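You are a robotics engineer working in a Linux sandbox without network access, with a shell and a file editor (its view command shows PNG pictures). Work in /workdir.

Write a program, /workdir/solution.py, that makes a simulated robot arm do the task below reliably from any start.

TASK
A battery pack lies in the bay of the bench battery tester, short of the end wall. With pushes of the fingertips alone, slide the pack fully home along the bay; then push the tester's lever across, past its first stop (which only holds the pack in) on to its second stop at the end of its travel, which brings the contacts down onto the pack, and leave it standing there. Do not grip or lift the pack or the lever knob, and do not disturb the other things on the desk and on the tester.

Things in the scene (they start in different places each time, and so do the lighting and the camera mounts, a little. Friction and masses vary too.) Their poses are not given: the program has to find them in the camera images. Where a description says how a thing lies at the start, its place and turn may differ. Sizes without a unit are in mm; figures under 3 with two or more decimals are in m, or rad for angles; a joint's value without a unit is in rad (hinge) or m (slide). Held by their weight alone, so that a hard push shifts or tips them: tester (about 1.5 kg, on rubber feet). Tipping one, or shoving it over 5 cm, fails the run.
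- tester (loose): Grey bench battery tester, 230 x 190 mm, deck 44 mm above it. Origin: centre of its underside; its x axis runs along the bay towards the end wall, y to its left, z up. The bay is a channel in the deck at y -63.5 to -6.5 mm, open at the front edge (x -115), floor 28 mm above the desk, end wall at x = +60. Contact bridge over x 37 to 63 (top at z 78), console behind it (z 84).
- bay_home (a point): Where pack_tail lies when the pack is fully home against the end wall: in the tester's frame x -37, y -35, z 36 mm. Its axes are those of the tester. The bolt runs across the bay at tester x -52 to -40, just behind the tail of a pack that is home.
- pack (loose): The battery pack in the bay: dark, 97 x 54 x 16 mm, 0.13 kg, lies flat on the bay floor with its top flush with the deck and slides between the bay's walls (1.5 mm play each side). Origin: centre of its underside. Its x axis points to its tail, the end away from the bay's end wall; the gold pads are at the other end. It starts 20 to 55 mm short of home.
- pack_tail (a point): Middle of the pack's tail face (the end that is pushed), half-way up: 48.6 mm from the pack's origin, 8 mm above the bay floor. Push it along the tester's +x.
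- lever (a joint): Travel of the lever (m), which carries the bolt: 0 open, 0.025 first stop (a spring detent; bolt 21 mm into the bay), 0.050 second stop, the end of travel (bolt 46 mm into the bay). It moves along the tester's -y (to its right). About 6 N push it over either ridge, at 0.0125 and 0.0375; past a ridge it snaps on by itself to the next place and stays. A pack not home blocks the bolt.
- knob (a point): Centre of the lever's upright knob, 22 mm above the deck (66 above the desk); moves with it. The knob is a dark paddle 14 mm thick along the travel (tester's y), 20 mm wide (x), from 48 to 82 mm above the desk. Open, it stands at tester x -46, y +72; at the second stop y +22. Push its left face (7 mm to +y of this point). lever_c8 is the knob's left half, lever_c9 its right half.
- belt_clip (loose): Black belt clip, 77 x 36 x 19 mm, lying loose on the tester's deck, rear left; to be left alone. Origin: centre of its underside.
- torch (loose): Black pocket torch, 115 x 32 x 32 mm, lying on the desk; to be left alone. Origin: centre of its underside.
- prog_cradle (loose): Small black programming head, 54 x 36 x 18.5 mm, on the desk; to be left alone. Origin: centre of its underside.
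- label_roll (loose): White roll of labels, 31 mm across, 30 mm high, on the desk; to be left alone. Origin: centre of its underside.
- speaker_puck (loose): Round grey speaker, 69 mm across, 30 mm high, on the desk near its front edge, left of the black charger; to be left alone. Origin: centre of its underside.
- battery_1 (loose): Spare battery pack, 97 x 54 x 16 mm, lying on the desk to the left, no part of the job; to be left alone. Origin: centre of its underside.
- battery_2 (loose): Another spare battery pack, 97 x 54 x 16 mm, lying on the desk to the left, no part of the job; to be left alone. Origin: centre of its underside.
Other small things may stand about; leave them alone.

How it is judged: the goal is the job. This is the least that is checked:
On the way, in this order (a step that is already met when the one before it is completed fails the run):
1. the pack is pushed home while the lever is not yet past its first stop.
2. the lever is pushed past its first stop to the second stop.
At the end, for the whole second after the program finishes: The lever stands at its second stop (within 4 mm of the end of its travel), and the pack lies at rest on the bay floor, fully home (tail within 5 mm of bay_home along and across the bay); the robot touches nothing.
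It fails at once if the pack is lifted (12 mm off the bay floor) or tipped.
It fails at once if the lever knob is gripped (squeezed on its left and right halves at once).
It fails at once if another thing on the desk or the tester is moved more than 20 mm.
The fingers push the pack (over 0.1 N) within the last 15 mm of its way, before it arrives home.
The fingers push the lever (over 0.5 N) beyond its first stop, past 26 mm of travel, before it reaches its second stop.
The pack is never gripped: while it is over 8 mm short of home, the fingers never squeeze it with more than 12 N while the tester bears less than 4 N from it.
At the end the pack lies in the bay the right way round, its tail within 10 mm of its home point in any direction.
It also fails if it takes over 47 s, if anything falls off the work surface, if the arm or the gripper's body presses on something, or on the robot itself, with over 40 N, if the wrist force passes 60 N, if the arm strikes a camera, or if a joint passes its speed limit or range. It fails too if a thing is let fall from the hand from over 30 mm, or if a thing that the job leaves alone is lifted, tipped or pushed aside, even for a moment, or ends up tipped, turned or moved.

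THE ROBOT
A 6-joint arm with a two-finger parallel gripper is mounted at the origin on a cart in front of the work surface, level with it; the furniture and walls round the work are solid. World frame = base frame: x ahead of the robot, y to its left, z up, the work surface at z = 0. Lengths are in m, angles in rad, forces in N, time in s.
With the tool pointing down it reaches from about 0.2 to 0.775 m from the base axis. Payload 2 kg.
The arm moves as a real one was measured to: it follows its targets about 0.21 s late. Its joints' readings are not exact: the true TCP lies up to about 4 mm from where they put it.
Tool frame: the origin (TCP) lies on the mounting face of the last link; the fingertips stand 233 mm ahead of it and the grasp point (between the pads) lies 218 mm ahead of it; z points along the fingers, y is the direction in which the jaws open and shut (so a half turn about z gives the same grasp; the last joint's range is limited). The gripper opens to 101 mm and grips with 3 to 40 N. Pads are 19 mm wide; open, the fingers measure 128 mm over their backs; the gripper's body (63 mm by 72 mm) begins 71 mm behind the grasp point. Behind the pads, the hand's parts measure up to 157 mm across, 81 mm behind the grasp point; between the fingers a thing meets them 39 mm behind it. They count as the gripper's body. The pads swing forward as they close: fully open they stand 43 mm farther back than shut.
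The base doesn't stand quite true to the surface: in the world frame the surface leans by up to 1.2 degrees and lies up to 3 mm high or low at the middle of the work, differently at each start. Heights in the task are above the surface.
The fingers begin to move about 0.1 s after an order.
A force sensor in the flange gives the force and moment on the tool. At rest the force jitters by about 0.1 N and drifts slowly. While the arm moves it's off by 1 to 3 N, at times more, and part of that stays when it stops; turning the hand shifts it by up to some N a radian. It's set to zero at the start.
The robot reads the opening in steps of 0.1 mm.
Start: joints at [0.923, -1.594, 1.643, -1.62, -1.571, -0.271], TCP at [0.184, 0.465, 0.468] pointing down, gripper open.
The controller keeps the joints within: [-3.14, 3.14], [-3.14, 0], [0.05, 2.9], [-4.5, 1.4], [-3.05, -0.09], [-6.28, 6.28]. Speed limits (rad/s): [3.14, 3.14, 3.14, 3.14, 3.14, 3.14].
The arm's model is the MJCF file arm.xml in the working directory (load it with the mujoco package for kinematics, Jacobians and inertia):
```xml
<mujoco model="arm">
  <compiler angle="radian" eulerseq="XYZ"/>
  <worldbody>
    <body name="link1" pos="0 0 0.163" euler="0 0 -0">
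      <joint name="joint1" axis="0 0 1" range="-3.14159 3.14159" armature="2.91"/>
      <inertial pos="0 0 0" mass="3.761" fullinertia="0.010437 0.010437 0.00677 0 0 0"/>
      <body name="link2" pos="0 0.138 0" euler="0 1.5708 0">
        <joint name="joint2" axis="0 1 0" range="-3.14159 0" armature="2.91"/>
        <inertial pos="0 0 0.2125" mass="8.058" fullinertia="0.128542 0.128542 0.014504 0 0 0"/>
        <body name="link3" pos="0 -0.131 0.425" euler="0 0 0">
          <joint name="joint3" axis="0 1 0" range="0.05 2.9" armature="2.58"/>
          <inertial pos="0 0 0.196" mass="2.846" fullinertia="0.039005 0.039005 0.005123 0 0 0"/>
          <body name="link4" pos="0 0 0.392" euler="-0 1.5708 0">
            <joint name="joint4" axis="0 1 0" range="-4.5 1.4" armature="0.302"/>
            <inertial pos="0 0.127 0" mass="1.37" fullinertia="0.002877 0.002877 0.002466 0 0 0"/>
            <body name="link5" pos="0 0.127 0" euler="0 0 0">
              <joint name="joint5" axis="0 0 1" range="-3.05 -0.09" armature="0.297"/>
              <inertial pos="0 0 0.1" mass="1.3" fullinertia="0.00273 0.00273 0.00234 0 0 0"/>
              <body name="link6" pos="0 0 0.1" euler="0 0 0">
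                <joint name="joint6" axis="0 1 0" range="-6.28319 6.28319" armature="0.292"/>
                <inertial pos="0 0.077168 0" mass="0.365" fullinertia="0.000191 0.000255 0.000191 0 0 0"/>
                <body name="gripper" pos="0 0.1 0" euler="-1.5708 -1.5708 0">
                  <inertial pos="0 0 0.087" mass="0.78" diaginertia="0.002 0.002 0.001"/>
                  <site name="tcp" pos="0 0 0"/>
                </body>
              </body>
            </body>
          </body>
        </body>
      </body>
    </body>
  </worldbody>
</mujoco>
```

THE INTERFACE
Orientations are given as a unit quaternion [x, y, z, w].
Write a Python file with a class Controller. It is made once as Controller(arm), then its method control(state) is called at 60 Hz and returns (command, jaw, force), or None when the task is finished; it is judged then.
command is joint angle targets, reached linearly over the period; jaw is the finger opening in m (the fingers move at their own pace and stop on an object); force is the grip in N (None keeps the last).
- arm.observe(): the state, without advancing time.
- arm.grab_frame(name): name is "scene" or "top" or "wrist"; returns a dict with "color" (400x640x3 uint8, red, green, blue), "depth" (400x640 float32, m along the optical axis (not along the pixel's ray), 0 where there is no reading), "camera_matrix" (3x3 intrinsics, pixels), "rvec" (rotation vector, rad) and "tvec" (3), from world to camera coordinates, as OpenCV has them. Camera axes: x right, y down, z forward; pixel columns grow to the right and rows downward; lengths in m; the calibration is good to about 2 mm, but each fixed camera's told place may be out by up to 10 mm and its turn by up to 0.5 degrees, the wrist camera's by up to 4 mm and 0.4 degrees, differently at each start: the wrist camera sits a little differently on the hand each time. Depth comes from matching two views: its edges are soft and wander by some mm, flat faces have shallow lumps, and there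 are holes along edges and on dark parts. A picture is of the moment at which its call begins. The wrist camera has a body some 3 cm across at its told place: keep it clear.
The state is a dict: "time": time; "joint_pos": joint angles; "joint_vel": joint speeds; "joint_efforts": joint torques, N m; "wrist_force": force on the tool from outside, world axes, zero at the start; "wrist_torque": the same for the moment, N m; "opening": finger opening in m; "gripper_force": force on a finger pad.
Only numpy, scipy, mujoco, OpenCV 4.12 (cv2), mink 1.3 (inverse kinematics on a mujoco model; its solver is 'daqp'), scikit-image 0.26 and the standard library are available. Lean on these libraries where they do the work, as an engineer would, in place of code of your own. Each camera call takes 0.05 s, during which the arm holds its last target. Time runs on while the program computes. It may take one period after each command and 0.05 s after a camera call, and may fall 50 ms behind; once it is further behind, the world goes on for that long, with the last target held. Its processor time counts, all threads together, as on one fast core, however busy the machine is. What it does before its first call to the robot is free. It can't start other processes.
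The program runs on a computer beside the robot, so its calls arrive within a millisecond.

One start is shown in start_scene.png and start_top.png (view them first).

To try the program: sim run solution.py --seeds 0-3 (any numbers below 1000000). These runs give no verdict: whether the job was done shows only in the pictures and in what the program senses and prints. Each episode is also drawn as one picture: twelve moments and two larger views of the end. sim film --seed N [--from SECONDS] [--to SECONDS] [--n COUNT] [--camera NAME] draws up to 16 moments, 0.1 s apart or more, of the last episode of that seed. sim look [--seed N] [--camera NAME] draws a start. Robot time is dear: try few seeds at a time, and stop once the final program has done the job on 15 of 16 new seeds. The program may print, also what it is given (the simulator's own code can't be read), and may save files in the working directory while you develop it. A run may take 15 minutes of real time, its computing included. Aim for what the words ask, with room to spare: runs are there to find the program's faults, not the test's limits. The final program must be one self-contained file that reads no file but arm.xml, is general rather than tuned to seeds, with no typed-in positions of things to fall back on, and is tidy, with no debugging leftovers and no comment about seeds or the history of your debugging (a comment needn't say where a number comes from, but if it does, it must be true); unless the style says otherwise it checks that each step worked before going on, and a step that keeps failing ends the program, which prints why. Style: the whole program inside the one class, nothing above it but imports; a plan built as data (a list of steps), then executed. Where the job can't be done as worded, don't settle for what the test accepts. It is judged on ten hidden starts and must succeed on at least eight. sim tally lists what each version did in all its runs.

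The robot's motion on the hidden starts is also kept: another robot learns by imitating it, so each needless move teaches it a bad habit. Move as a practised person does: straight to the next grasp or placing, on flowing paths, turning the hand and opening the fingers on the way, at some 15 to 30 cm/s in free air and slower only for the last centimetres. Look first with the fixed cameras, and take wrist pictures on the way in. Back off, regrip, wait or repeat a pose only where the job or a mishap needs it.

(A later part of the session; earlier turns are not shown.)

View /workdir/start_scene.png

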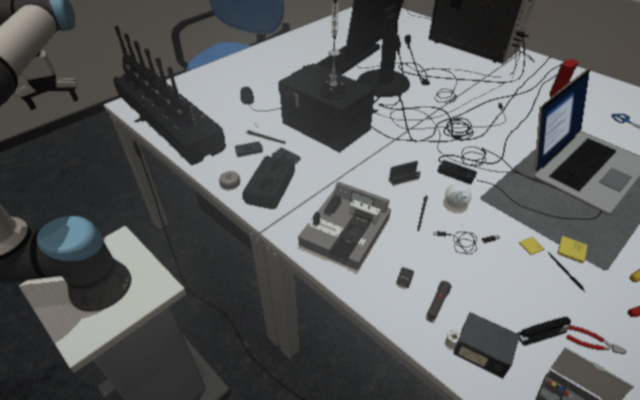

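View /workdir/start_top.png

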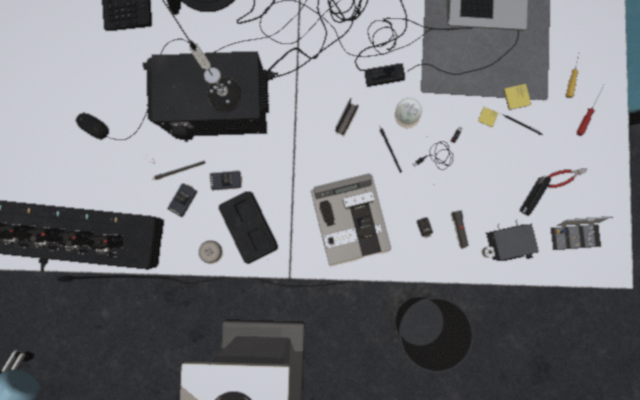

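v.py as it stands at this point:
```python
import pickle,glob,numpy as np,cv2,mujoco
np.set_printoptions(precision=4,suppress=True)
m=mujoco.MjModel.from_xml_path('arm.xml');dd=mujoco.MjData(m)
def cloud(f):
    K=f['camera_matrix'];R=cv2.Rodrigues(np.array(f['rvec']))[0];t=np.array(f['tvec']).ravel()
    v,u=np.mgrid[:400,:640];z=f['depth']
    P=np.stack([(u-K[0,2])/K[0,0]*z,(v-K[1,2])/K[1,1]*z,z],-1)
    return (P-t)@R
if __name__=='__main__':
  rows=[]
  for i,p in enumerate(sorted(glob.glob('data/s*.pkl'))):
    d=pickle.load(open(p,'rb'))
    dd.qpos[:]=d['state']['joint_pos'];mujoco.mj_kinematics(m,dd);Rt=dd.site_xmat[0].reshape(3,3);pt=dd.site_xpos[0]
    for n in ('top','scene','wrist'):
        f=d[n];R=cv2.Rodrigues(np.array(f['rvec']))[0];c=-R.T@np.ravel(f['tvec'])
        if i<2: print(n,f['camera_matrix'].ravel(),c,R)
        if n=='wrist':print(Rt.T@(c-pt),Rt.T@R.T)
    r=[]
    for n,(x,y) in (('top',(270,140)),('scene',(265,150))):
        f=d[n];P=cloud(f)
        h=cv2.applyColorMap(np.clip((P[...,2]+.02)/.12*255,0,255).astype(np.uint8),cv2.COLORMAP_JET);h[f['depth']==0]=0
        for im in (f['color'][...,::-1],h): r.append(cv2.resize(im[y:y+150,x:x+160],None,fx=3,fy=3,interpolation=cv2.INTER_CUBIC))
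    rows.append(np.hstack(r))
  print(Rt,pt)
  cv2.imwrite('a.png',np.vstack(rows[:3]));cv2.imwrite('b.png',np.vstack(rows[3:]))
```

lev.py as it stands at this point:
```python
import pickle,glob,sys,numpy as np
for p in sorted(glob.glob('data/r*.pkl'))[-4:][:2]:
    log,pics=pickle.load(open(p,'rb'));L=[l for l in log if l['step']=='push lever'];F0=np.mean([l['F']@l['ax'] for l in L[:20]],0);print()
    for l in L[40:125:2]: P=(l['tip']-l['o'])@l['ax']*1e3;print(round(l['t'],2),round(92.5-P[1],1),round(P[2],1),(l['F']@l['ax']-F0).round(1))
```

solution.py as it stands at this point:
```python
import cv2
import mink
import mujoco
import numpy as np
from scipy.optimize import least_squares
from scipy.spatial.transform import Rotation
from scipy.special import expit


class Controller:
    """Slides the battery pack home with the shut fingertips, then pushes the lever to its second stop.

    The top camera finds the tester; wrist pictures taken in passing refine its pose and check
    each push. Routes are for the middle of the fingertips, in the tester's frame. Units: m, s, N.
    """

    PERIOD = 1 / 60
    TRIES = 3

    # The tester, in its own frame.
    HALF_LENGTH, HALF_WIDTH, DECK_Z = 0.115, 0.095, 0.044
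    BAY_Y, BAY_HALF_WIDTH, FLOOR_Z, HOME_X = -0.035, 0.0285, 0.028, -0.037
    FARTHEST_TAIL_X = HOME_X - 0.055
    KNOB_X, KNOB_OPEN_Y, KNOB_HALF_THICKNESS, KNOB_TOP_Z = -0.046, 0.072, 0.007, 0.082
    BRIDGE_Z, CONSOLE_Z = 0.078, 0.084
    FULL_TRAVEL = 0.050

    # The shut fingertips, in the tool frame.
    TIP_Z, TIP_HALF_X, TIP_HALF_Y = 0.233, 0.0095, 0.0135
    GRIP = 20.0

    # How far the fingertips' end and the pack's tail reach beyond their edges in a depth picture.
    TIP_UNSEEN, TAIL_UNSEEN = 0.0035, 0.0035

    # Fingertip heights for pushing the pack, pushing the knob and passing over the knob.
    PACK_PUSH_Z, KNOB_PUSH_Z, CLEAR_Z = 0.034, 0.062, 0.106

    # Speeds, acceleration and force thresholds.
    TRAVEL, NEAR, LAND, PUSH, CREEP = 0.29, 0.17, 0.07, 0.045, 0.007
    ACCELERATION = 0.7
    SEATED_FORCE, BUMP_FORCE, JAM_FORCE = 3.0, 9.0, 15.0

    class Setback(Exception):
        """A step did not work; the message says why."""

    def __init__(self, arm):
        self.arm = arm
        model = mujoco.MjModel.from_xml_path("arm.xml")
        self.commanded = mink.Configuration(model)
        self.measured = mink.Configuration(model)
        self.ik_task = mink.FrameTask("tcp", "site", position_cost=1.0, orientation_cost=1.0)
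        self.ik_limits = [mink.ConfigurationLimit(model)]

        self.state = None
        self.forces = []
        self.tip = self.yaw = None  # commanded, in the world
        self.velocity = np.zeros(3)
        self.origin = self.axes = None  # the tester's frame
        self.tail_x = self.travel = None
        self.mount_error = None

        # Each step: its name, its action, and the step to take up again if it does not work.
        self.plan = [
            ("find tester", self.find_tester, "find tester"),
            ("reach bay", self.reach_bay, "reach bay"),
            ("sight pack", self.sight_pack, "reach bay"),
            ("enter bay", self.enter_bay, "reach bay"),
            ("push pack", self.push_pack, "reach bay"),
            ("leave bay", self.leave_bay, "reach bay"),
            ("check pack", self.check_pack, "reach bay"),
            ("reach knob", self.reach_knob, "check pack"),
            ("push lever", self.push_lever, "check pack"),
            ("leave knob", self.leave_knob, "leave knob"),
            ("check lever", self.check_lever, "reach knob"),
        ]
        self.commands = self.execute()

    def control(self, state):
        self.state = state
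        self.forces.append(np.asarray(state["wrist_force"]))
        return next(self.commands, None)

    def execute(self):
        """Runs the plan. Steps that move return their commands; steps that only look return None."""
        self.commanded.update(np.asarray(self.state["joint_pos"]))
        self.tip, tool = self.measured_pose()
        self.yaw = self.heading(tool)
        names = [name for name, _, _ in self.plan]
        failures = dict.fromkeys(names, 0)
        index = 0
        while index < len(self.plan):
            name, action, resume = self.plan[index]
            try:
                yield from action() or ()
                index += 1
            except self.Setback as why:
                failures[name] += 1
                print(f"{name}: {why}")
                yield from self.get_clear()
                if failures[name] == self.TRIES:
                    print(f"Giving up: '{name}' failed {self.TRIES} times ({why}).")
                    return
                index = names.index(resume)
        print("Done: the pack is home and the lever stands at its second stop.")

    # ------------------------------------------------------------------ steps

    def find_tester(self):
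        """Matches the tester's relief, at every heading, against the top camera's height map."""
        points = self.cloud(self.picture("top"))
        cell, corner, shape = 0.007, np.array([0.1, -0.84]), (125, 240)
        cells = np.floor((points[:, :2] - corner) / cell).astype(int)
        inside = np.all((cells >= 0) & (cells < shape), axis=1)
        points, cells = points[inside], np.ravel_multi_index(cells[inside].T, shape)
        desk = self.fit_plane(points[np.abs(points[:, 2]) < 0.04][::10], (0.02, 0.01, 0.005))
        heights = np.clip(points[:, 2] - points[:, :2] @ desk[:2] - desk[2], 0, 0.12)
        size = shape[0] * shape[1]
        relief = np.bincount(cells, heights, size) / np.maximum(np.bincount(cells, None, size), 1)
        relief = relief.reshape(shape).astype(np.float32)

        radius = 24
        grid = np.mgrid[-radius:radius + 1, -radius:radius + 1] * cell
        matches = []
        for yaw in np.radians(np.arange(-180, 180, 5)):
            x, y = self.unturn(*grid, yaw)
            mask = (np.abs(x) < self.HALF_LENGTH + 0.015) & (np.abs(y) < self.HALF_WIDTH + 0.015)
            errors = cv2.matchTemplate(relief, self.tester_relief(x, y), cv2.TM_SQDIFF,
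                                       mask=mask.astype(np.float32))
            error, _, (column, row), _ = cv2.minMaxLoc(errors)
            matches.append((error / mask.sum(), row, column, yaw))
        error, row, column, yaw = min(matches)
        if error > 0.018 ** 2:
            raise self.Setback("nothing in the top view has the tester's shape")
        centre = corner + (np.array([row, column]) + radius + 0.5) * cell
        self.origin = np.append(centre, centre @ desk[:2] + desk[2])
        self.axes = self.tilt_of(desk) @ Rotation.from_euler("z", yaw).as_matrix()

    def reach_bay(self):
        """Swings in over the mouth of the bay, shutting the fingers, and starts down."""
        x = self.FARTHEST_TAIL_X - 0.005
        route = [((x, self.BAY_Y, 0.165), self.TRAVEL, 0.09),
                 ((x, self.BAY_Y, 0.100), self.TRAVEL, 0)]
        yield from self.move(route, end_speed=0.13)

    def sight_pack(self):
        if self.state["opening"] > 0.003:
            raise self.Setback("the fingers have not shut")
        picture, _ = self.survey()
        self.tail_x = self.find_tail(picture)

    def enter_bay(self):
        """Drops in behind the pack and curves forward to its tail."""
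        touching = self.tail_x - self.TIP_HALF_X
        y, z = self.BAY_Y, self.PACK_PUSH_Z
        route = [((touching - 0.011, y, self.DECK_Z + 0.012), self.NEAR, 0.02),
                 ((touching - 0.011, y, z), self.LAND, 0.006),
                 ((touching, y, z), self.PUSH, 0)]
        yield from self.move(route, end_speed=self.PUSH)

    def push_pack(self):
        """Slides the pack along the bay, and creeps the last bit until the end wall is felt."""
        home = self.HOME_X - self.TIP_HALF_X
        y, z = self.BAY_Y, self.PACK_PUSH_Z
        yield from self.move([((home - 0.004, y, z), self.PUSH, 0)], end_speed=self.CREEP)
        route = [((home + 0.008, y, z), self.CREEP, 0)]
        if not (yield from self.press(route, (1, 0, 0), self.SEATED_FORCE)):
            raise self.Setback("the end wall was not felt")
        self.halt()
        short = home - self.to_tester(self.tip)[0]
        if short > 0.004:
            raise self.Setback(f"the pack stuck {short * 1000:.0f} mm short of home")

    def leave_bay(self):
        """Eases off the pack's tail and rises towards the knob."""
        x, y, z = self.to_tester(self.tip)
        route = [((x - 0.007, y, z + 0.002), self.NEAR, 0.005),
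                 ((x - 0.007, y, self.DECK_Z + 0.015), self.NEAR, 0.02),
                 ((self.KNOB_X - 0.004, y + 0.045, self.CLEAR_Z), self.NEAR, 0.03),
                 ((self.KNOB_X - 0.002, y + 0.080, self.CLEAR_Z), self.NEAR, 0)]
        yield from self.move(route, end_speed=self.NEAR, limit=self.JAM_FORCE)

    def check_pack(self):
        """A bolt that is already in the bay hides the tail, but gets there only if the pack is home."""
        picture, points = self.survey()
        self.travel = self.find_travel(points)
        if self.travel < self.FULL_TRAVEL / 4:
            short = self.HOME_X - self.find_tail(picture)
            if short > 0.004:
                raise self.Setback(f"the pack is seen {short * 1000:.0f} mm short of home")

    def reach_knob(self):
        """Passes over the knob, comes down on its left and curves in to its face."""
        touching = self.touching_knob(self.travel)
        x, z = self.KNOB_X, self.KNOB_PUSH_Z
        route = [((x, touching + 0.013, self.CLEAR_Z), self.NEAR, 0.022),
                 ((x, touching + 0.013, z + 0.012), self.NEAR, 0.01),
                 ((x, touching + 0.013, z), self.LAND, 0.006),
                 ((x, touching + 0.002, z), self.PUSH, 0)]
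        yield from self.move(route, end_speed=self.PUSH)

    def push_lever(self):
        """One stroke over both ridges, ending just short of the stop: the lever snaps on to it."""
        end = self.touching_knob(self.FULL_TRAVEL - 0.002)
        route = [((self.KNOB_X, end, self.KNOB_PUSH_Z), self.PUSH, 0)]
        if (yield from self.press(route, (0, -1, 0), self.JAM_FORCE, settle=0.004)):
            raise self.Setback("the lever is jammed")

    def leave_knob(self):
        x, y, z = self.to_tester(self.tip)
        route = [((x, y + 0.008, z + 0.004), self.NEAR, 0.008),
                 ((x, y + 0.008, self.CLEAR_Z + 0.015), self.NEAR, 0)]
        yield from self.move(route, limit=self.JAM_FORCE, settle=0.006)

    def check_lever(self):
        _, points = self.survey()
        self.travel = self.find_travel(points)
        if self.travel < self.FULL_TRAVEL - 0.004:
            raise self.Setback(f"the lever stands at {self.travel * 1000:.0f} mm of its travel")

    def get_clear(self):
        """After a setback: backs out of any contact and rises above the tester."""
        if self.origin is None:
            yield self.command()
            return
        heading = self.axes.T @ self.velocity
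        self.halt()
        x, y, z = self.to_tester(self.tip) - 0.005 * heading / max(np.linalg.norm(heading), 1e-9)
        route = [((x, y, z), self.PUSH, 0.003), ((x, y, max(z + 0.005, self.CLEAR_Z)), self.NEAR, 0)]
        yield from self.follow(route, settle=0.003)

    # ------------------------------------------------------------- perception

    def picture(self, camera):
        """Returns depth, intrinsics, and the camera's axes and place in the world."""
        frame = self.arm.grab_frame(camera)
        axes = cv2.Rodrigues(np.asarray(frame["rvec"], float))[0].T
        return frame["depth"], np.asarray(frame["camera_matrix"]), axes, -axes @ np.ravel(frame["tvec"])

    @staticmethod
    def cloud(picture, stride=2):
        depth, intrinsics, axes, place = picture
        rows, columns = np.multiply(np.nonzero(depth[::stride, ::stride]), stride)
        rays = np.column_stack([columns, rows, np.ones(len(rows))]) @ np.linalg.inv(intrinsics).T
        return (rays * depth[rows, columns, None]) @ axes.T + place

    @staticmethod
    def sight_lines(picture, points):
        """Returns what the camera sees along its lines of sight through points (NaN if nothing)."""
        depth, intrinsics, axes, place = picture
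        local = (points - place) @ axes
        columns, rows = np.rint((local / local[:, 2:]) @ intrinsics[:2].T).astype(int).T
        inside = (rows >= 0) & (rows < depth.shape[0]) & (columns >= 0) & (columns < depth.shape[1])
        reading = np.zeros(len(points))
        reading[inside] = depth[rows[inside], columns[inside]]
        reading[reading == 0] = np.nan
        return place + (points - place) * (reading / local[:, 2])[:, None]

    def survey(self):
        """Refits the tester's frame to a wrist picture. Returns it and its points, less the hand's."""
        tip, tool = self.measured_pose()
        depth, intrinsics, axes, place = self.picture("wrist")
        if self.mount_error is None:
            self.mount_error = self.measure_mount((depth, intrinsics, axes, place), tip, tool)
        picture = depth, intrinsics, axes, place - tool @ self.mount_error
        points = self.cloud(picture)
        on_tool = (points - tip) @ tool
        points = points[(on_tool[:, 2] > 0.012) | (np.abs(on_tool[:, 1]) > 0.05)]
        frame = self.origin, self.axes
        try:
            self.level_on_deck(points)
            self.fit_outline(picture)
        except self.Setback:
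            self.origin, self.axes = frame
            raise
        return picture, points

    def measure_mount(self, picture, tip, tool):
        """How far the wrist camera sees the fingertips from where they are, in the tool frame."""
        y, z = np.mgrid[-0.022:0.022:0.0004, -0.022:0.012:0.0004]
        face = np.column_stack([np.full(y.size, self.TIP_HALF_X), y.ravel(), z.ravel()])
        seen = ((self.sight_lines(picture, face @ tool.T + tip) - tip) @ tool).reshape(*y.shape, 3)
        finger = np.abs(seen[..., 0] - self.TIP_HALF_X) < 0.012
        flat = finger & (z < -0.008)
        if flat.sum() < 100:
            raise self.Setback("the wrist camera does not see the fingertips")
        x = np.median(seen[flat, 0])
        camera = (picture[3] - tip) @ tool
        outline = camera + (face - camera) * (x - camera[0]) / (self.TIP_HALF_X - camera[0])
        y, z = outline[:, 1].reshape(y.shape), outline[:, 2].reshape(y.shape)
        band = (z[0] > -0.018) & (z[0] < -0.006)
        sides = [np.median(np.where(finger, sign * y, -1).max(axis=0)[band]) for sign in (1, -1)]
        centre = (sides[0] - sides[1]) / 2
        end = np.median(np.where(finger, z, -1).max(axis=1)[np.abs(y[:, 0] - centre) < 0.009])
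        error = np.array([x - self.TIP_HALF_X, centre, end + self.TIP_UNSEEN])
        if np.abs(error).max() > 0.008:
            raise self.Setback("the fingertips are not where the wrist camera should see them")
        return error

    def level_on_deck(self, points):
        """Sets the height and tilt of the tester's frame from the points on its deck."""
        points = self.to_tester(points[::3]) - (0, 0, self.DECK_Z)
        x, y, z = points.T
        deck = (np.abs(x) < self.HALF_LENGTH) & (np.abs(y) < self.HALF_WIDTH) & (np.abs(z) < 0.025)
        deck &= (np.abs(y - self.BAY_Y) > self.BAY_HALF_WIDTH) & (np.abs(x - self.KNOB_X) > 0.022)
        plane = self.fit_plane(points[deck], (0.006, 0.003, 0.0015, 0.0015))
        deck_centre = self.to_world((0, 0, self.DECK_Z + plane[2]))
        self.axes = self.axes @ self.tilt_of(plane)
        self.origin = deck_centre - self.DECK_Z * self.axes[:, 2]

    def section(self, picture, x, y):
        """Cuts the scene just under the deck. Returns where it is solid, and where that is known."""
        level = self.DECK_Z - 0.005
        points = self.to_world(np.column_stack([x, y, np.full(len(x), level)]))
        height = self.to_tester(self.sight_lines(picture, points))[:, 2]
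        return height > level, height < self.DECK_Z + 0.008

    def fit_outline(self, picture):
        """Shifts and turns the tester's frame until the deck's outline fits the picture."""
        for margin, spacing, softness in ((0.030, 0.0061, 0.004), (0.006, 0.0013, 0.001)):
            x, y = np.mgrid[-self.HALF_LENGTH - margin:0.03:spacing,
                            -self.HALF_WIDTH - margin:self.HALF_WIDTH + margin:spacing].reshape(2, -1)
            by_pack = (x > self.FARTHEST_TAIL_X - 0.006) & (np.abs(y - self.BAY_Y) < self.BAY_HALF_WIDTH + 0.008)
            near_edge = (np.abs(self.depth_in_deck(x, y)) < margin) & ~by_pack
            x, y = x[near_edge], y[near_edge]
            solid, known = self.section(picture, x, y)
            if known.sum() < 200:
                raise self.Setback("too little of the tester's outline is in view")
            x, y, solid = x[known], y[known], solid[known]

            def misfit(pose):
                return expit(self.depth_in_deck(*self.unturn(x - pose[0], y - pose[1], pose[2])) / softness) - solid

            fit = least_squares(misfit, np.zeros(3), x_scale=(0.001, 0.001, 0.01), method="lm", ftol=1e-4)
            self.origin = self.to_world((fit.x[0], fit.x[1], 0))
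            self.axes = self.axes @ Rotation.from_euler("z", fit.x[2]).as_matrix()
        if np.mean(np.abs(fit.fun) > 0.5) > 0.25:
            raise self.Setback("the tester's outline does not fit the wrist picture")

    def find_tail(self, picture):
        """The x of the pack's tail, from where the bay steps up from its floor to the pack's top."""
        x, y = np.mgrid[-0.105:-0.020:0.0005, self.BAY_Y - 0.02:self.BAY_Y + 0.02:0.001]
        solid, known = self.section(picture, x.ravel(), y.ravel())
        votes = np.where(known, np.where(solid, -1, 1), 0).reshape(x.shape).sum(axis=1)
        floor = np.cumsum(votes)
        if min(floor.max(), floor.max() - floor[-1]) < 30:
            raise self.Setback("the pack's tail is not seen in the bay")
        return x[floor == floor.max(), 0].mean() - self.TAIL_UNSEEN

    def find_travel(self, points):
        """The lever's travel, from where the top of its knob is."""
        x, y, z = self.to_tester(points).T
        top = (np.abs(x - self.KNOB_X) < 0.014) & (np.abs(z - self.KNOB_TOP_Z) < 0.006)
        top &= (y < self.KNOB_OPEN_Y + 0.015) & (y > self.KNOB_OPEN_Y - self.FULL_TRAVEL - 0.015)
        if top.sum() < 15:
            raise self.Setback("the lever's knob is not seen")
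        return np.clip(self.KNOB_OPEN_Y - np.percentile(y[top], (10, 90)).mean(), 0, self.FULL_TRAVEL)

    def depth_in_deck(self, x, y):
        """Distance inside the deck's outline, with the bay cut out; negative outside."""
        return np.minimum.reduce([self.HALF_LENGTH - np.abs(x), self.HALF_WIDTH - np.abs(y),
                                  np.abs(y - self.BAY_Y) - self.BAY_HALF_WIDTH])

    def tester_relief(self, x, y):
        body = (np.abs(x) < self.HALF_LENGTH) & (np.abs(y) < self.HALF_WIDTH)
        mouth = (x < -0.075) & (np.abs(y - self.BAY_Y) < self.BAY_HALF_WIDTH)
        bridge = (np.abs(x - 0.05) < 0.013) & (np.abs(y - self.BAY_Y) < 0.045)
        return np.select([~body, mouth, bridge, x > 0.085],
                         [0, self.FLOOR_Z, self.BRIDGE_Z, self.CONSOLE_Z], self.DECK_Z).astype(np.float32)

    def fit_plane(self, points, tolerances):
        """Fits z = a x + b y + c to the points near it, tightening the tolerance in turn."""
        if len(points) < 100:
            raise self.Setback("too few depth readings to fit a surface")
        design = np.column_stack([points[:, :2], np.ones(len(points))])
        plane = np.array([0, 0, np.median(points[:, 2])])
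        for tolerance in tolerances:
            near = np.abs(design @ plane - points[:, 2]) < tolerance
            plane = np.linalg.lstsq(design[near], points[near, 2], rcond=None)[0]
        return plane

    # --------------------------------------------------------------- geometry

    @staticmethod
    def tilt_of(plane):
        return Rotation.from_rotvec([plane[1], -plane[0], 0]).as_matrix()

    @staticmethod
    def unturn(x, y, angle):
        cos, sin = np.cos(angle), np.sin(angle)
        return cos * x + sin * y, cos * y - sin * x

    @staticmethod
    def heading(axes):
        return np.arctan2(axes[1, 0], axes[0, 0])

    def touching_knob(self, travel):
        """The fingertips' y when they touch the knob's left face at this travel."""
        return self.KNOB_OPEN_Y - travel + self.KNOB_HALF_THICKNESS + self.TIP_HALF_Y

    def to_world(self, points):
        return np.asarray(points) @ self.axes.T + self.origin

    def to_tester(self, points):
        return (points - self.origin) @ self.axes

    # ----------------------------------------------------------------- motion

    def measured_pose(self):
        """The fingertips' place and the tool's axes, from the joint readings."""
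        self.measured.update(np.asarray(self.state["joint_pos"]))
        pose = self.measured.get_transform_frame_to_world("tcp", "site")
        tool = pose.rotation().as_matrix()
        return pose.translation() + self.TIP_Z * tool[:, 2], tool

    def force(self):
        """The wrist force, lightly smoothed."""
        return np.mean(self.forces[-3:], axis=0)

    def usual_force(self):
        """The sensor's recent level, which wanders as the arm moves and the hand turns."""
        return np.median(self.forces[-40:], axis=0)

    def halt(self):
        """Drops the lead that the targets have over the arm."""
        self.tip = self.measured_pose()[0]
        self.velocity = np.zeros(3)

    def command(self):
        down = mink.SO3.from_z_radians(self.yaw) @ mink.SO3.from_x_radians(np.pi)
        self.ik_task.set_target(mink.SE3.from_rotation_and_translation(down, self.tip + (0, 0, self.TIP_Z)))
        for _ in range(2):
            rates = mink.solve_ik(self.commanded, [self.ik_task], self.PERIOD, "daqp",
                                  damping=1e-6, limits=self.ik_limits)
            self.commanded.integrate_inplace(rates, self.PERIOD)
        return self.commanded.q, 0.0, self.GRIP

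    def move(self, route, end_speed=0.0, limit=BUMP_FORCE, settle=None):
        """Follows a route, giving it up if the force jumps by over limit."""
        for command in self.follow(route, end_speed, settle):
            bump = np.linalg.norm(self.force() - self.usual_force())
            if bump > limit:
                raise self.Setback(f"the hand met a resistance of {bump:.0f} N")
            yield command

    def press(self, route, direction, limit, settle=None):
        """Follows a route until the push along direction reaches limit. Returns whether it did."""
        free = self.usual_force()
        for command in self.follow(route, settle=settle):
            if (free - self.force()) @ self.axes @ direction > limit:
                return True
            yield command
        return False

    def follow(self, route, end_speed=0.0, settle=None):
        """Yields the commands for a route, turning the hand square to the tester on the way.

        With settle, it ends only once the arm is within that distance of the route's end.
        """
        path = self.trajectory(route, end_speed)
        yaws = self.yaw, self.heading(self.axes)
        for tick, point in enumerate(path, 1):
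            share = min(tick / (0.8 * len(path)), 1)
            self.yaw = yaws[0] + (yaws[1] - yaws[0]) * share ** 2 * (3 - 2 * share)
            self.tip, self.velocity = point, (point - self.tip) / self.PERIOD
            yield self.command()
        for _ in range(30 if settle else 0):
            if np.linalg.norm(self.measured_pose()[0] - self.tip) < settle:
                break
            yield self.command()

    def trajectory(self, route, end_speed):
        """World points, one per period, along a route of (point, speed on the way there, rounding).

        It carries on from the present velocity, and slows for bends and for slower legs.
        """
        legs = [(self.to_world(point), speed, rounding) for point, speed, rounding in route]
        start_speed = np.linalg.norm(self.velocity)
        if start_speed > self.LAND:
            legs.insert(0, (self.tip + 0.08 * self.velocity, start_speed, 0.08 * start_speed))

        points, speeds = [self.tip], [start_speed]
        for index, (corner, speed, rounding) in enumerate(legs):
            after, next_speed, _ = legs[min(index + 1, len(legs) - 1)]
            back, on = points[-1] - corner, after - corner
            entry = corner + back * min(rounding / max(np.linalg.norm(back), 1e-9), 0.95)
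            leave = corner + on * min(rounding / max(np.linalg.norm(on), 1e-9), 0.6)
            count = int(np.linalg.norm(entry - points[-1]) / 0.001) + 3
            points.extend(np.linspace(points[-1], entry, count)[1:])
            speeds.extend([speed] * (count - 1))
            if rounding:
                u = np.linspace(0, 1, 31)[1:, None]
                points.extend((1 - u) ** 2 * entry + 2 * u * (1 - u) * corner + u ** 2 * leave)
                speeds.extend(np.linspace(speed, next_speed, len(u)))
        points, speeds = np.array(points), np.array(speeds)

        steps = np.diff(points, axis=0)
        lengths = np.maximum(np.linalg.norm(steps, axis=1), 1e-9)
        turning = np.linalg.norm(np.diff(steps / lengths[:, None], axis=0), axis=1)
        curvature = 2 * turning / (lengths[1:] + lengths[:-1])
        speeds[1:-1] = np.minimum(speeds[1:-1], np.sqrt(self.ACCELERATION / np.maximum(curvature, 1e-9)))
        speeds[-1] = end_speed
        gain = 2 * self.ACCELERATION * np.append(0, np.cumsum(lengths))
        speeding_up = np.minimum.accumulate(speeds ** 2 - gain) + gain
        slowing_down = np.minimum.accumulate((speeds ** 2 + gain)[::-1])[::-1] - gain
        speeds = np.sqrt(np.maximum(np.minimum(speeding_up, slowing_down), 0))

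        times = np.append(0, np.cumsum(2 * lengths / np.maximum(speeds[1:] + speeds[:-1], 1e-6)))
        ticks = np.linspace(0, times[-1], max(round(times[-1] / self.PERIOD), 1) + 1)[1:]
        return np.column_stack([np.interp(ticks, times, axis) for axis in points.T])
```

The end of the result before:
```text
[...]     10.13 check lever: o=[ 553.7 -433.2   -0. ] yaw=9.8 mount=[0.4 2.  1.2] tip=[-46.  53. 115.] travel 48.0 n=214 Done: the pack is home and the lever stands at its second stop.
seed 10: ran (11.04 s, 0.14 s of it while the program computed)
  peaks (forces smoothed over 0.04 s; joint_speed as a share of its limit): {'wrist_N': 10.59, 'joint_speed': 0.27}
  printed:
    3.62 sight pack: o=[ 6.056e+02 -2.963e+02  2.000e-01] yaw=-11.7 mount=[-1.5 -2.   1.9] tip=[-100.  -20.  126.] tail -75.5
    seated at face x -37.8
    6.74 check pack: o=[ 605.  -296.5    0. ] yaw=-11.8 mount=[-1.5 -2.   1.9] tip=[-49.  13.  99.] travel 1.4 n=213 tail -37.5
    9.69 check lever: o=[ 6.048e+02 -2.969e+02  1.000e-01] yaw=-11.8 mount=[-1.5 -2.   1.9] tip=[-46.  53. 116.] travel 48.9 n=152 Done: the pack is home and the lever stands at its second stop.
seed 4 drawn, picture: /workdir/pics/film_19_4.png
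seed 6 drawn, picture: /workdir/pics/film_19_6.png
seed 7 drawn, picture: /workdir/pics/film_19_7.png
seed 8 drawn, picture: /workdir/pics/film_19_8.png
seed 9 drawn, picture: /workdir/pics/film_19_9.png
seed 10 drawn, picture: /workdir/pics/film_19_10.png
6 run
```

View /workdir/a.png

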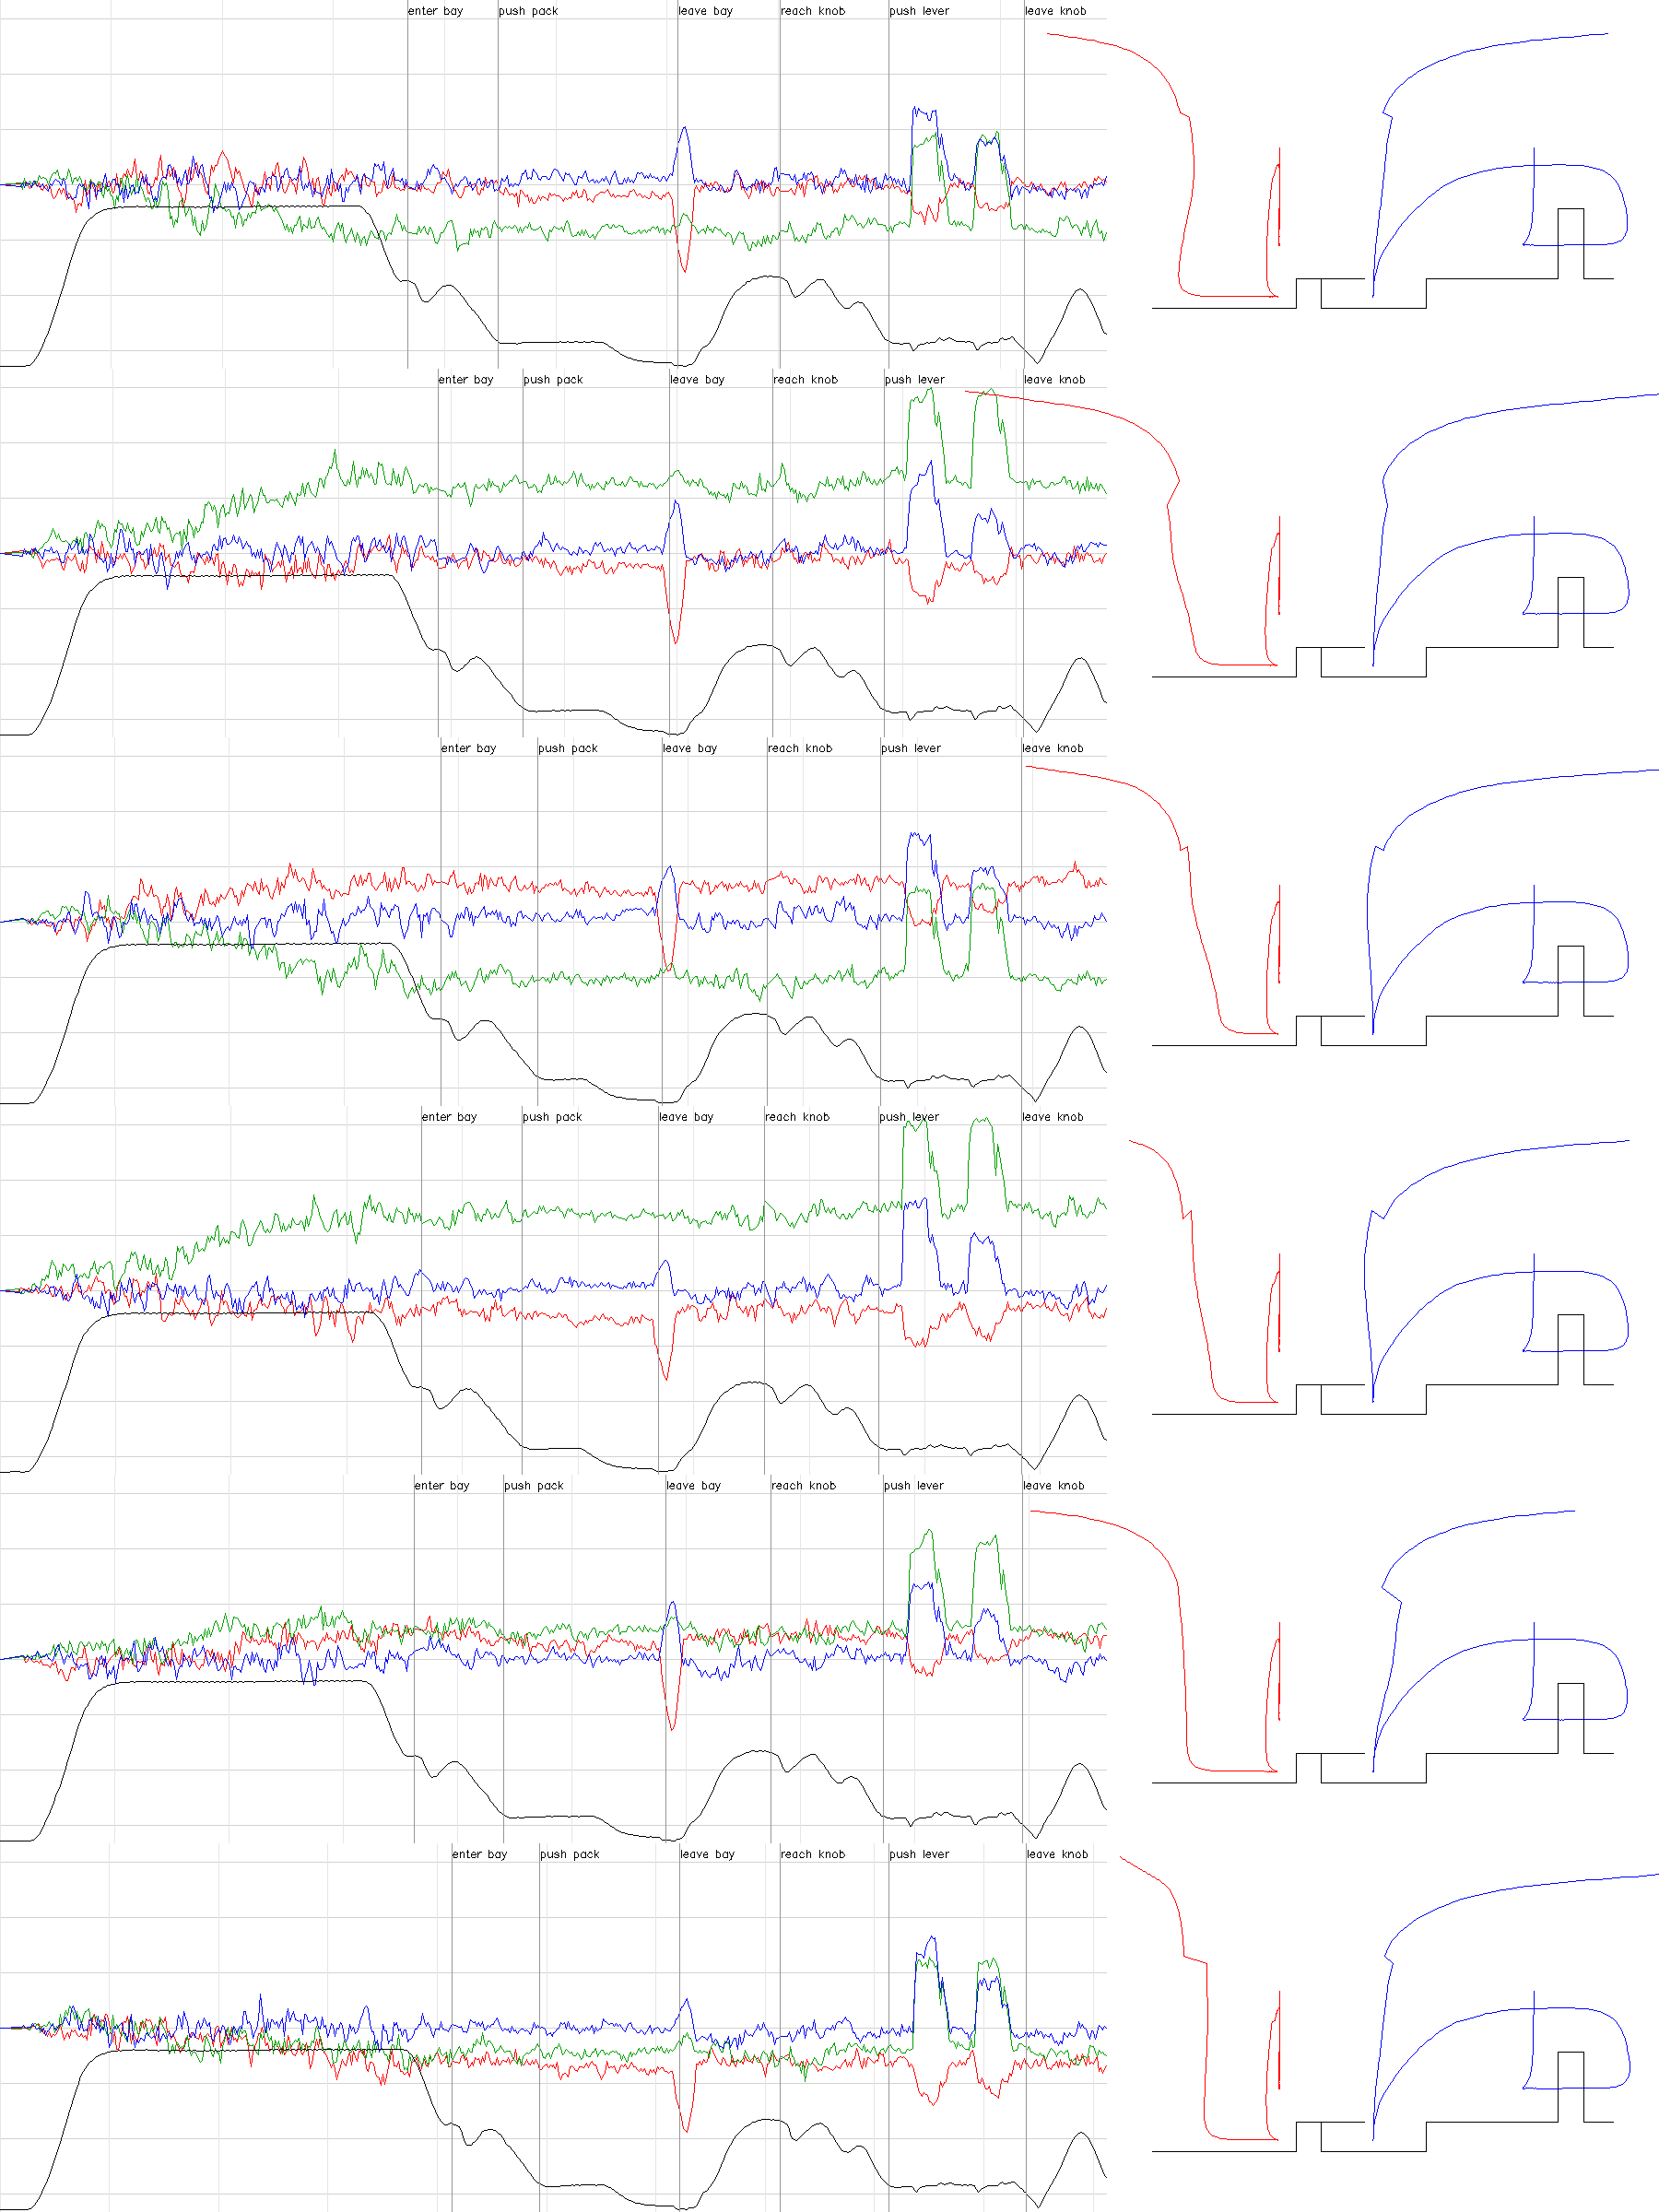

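```bash
cd /workdir; python - <<'E'
s=open('solution.py').read()
assert s.count("short > 0.004")==2
s=s.replace("short > 0.004","short > 0.003").replace("np.abs(error).max() > 0.008","np.abs(error).max() > 0.010").replace("self.FULL_TRAVEL - 0.004","self.FULL_TRAVEL - 0.005")
open('solution.py','w').write(s)
E
cat > clr.py <<'E'
from v import *
from scipy.spatial import cKDTree
src=open('solution.py').read().replace("        if error > 0.018","        print('match',round(error**.5,4),'other',round(min(m[0] for m in matches if abs(m[3]-yaw)>.6)**.5,4),end=' ')\n        if error > 0.018")
exec(src)
class A:
    def grab_frame(s,n): return s.f
for p in sorted(glob.glob('data/r*.pkl'))[-6:]:
    log,pics=pickle.load(open(p,'rb'));a=A();a.f=pics[0][2];c=Controller(a);c.find_tester()
    P=cloud(a.f)[a.f['depth']>0];P=P[(P[:,0]>.36)&(P[:,2]>.025)];T=c.to_tester(P);P=P[(abs(T[:,0])>.13)|(abs(T[:,1])>.11)];tr=cKDTree(P)
    out={}
    for l in log[::3]:
        dd.qpos[:]=l['q'];mujoco.mj_kinematics(m,dd);R=dd.site_xmat[0].reshape(3,3);t=dd.site_xpos[0]
        pts=np.array([[0,0,.225],[0,0,.18],[0,0,.13],[0,0,.06],[.099,0,.06]])@R.T+t
        d=(tr.query(pts)[0]-[.017,.032,.05,.05,.02]).min();out[l['step']]=min(out.get(l['step'],9),round(d*1e3))if l['step'] in out else round(d*1e3);
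        out.setdefault('_'+l['step'],999);out['_'+l['step']]=min(out['_'+l['step']],round(d*1e3))
    print({k:v for k,v in out.items() if k[0]=='_'})
E
python clr.py
cat solution.py devtail.py > dev.py; cat >> dev.py <<'E'
Dev=Controller
class Controller(Dev):
    n1=n2=0
    def push_pack(s):
        s.n1+=1
        if s.n1>1: yield from super().push_pack()
        else:
            yield from s.move([((-.055,-.035,.034),.045,0)],settle=.001)
    def push_lever(s):
        s.n2+=1
        if s.n2>1: yield from super().push_lever()
        else:
            yield from s.press([((-.046,s.touching_knob(.02),.062),.045,0)],(0,-1,0),15,settle=.002)
            raise s.Setback('injected')
E
sim run dev.py --seeds 11
```

```text
match 0.0147 other 0.0223 {'_reach bay': 138, '_enter bay': 192, '_push pack': 174, '_leave bay': 174, '_reach knob': 93, '_push lever': 93, '_leave knob': 136}
match 0.0137 other 0.0219 {'_reach bay': 148, '_enter bay': 100, '_push pack': 95, '_leave bay': 96, '_reach knob': 166, '_push lever': 166, '_leave knob': 180}
match 0.0151 other 0.023 {'_reach bay': 137, '_enter bay': 124, '_push pack': 121, '_leave bay': 121, '_reach knob': 112, '_push lever': 113, '_leave knob': 158}
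match 0.0153 other 0.0227 {'_reach bay': 125, '_enter bay': 167, '_push pack': 164, '_leave bay': 143, '_reach knob': 47, '_push lever': 48, '_leave knob': 96}
match 0.0148 other 0.0229 {'_reach bay': 124, '_enter bay': 173, '_push pack': 173, '_leave bay': 170, '_reach knob': 84, '_push lever': 85, '_leave knob': 123}
match 0.015 other 0.0224 {'_reach bay': 178, '_enter bay': 146, '_push pack': 141, '_leave bay': 141, '_reach knob': 206, '_push lever': 216, '_leave knob': 223}
seed 11: ran (16.75 s, 0.1 s of it while the program computed)
  peaks (forces smoothed over 0.04 s; joint_speed as a share of its limit): {'wrist_N': 11.31, 'joint_speed': 0.3}
  printed:
    3.82 sight pack: o=[ 566.6 -392.4   -4.4] yaw=-15.8 mount=[-2.7  1.8  0.9] tip=[-107.  -31.  131.] tail -87.5
    seated at face x -45.5
    6.77 check pack: o=[ 566.1 -392.8   -4. ] yaw=-16.0 mount=[-2.7  1.8  0.9] tip=[-50.  13.  99.] travel 0.6 n=202 tail -44.8
    check pack: the pack is seen 8 mm short of home
    8.10 sight pack: o=[ 566.3 -392.5   -4.5] yaw=-15.9 mount=[-2.7  1.8  0.9] tip=[-94. -33. 128.] tail -45.0
    seated at face x -37.6
    10.68 check pack: o=[ 565.6 -392.6   -4. ] yaw=-15.9 mount=[-2.7  1.8  0.9] tip=[-49.  13.  99.] travel 0.5 n=196 tail -37.0
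    push lever: injected
    13.17 check pack: o=[ 565.7 -393.6   -3.3] yaw=-16.1 mount=[-2.7  1.8  0.9] tip=[-46.  80. 103.] travel 22.3 n=185 15.40 check lever: o=[ 565.6 -393.2   -3.7] yaw=-16.0 mount=[-2.7  1.8  0.9] tip=[-46.  52. 116.] travel 48.5 n=165 Done: the pack is home and the lever stands at its second stop.
seed 11 drawn, picture: /workdir/pics/film_20_11.png
1 run
```

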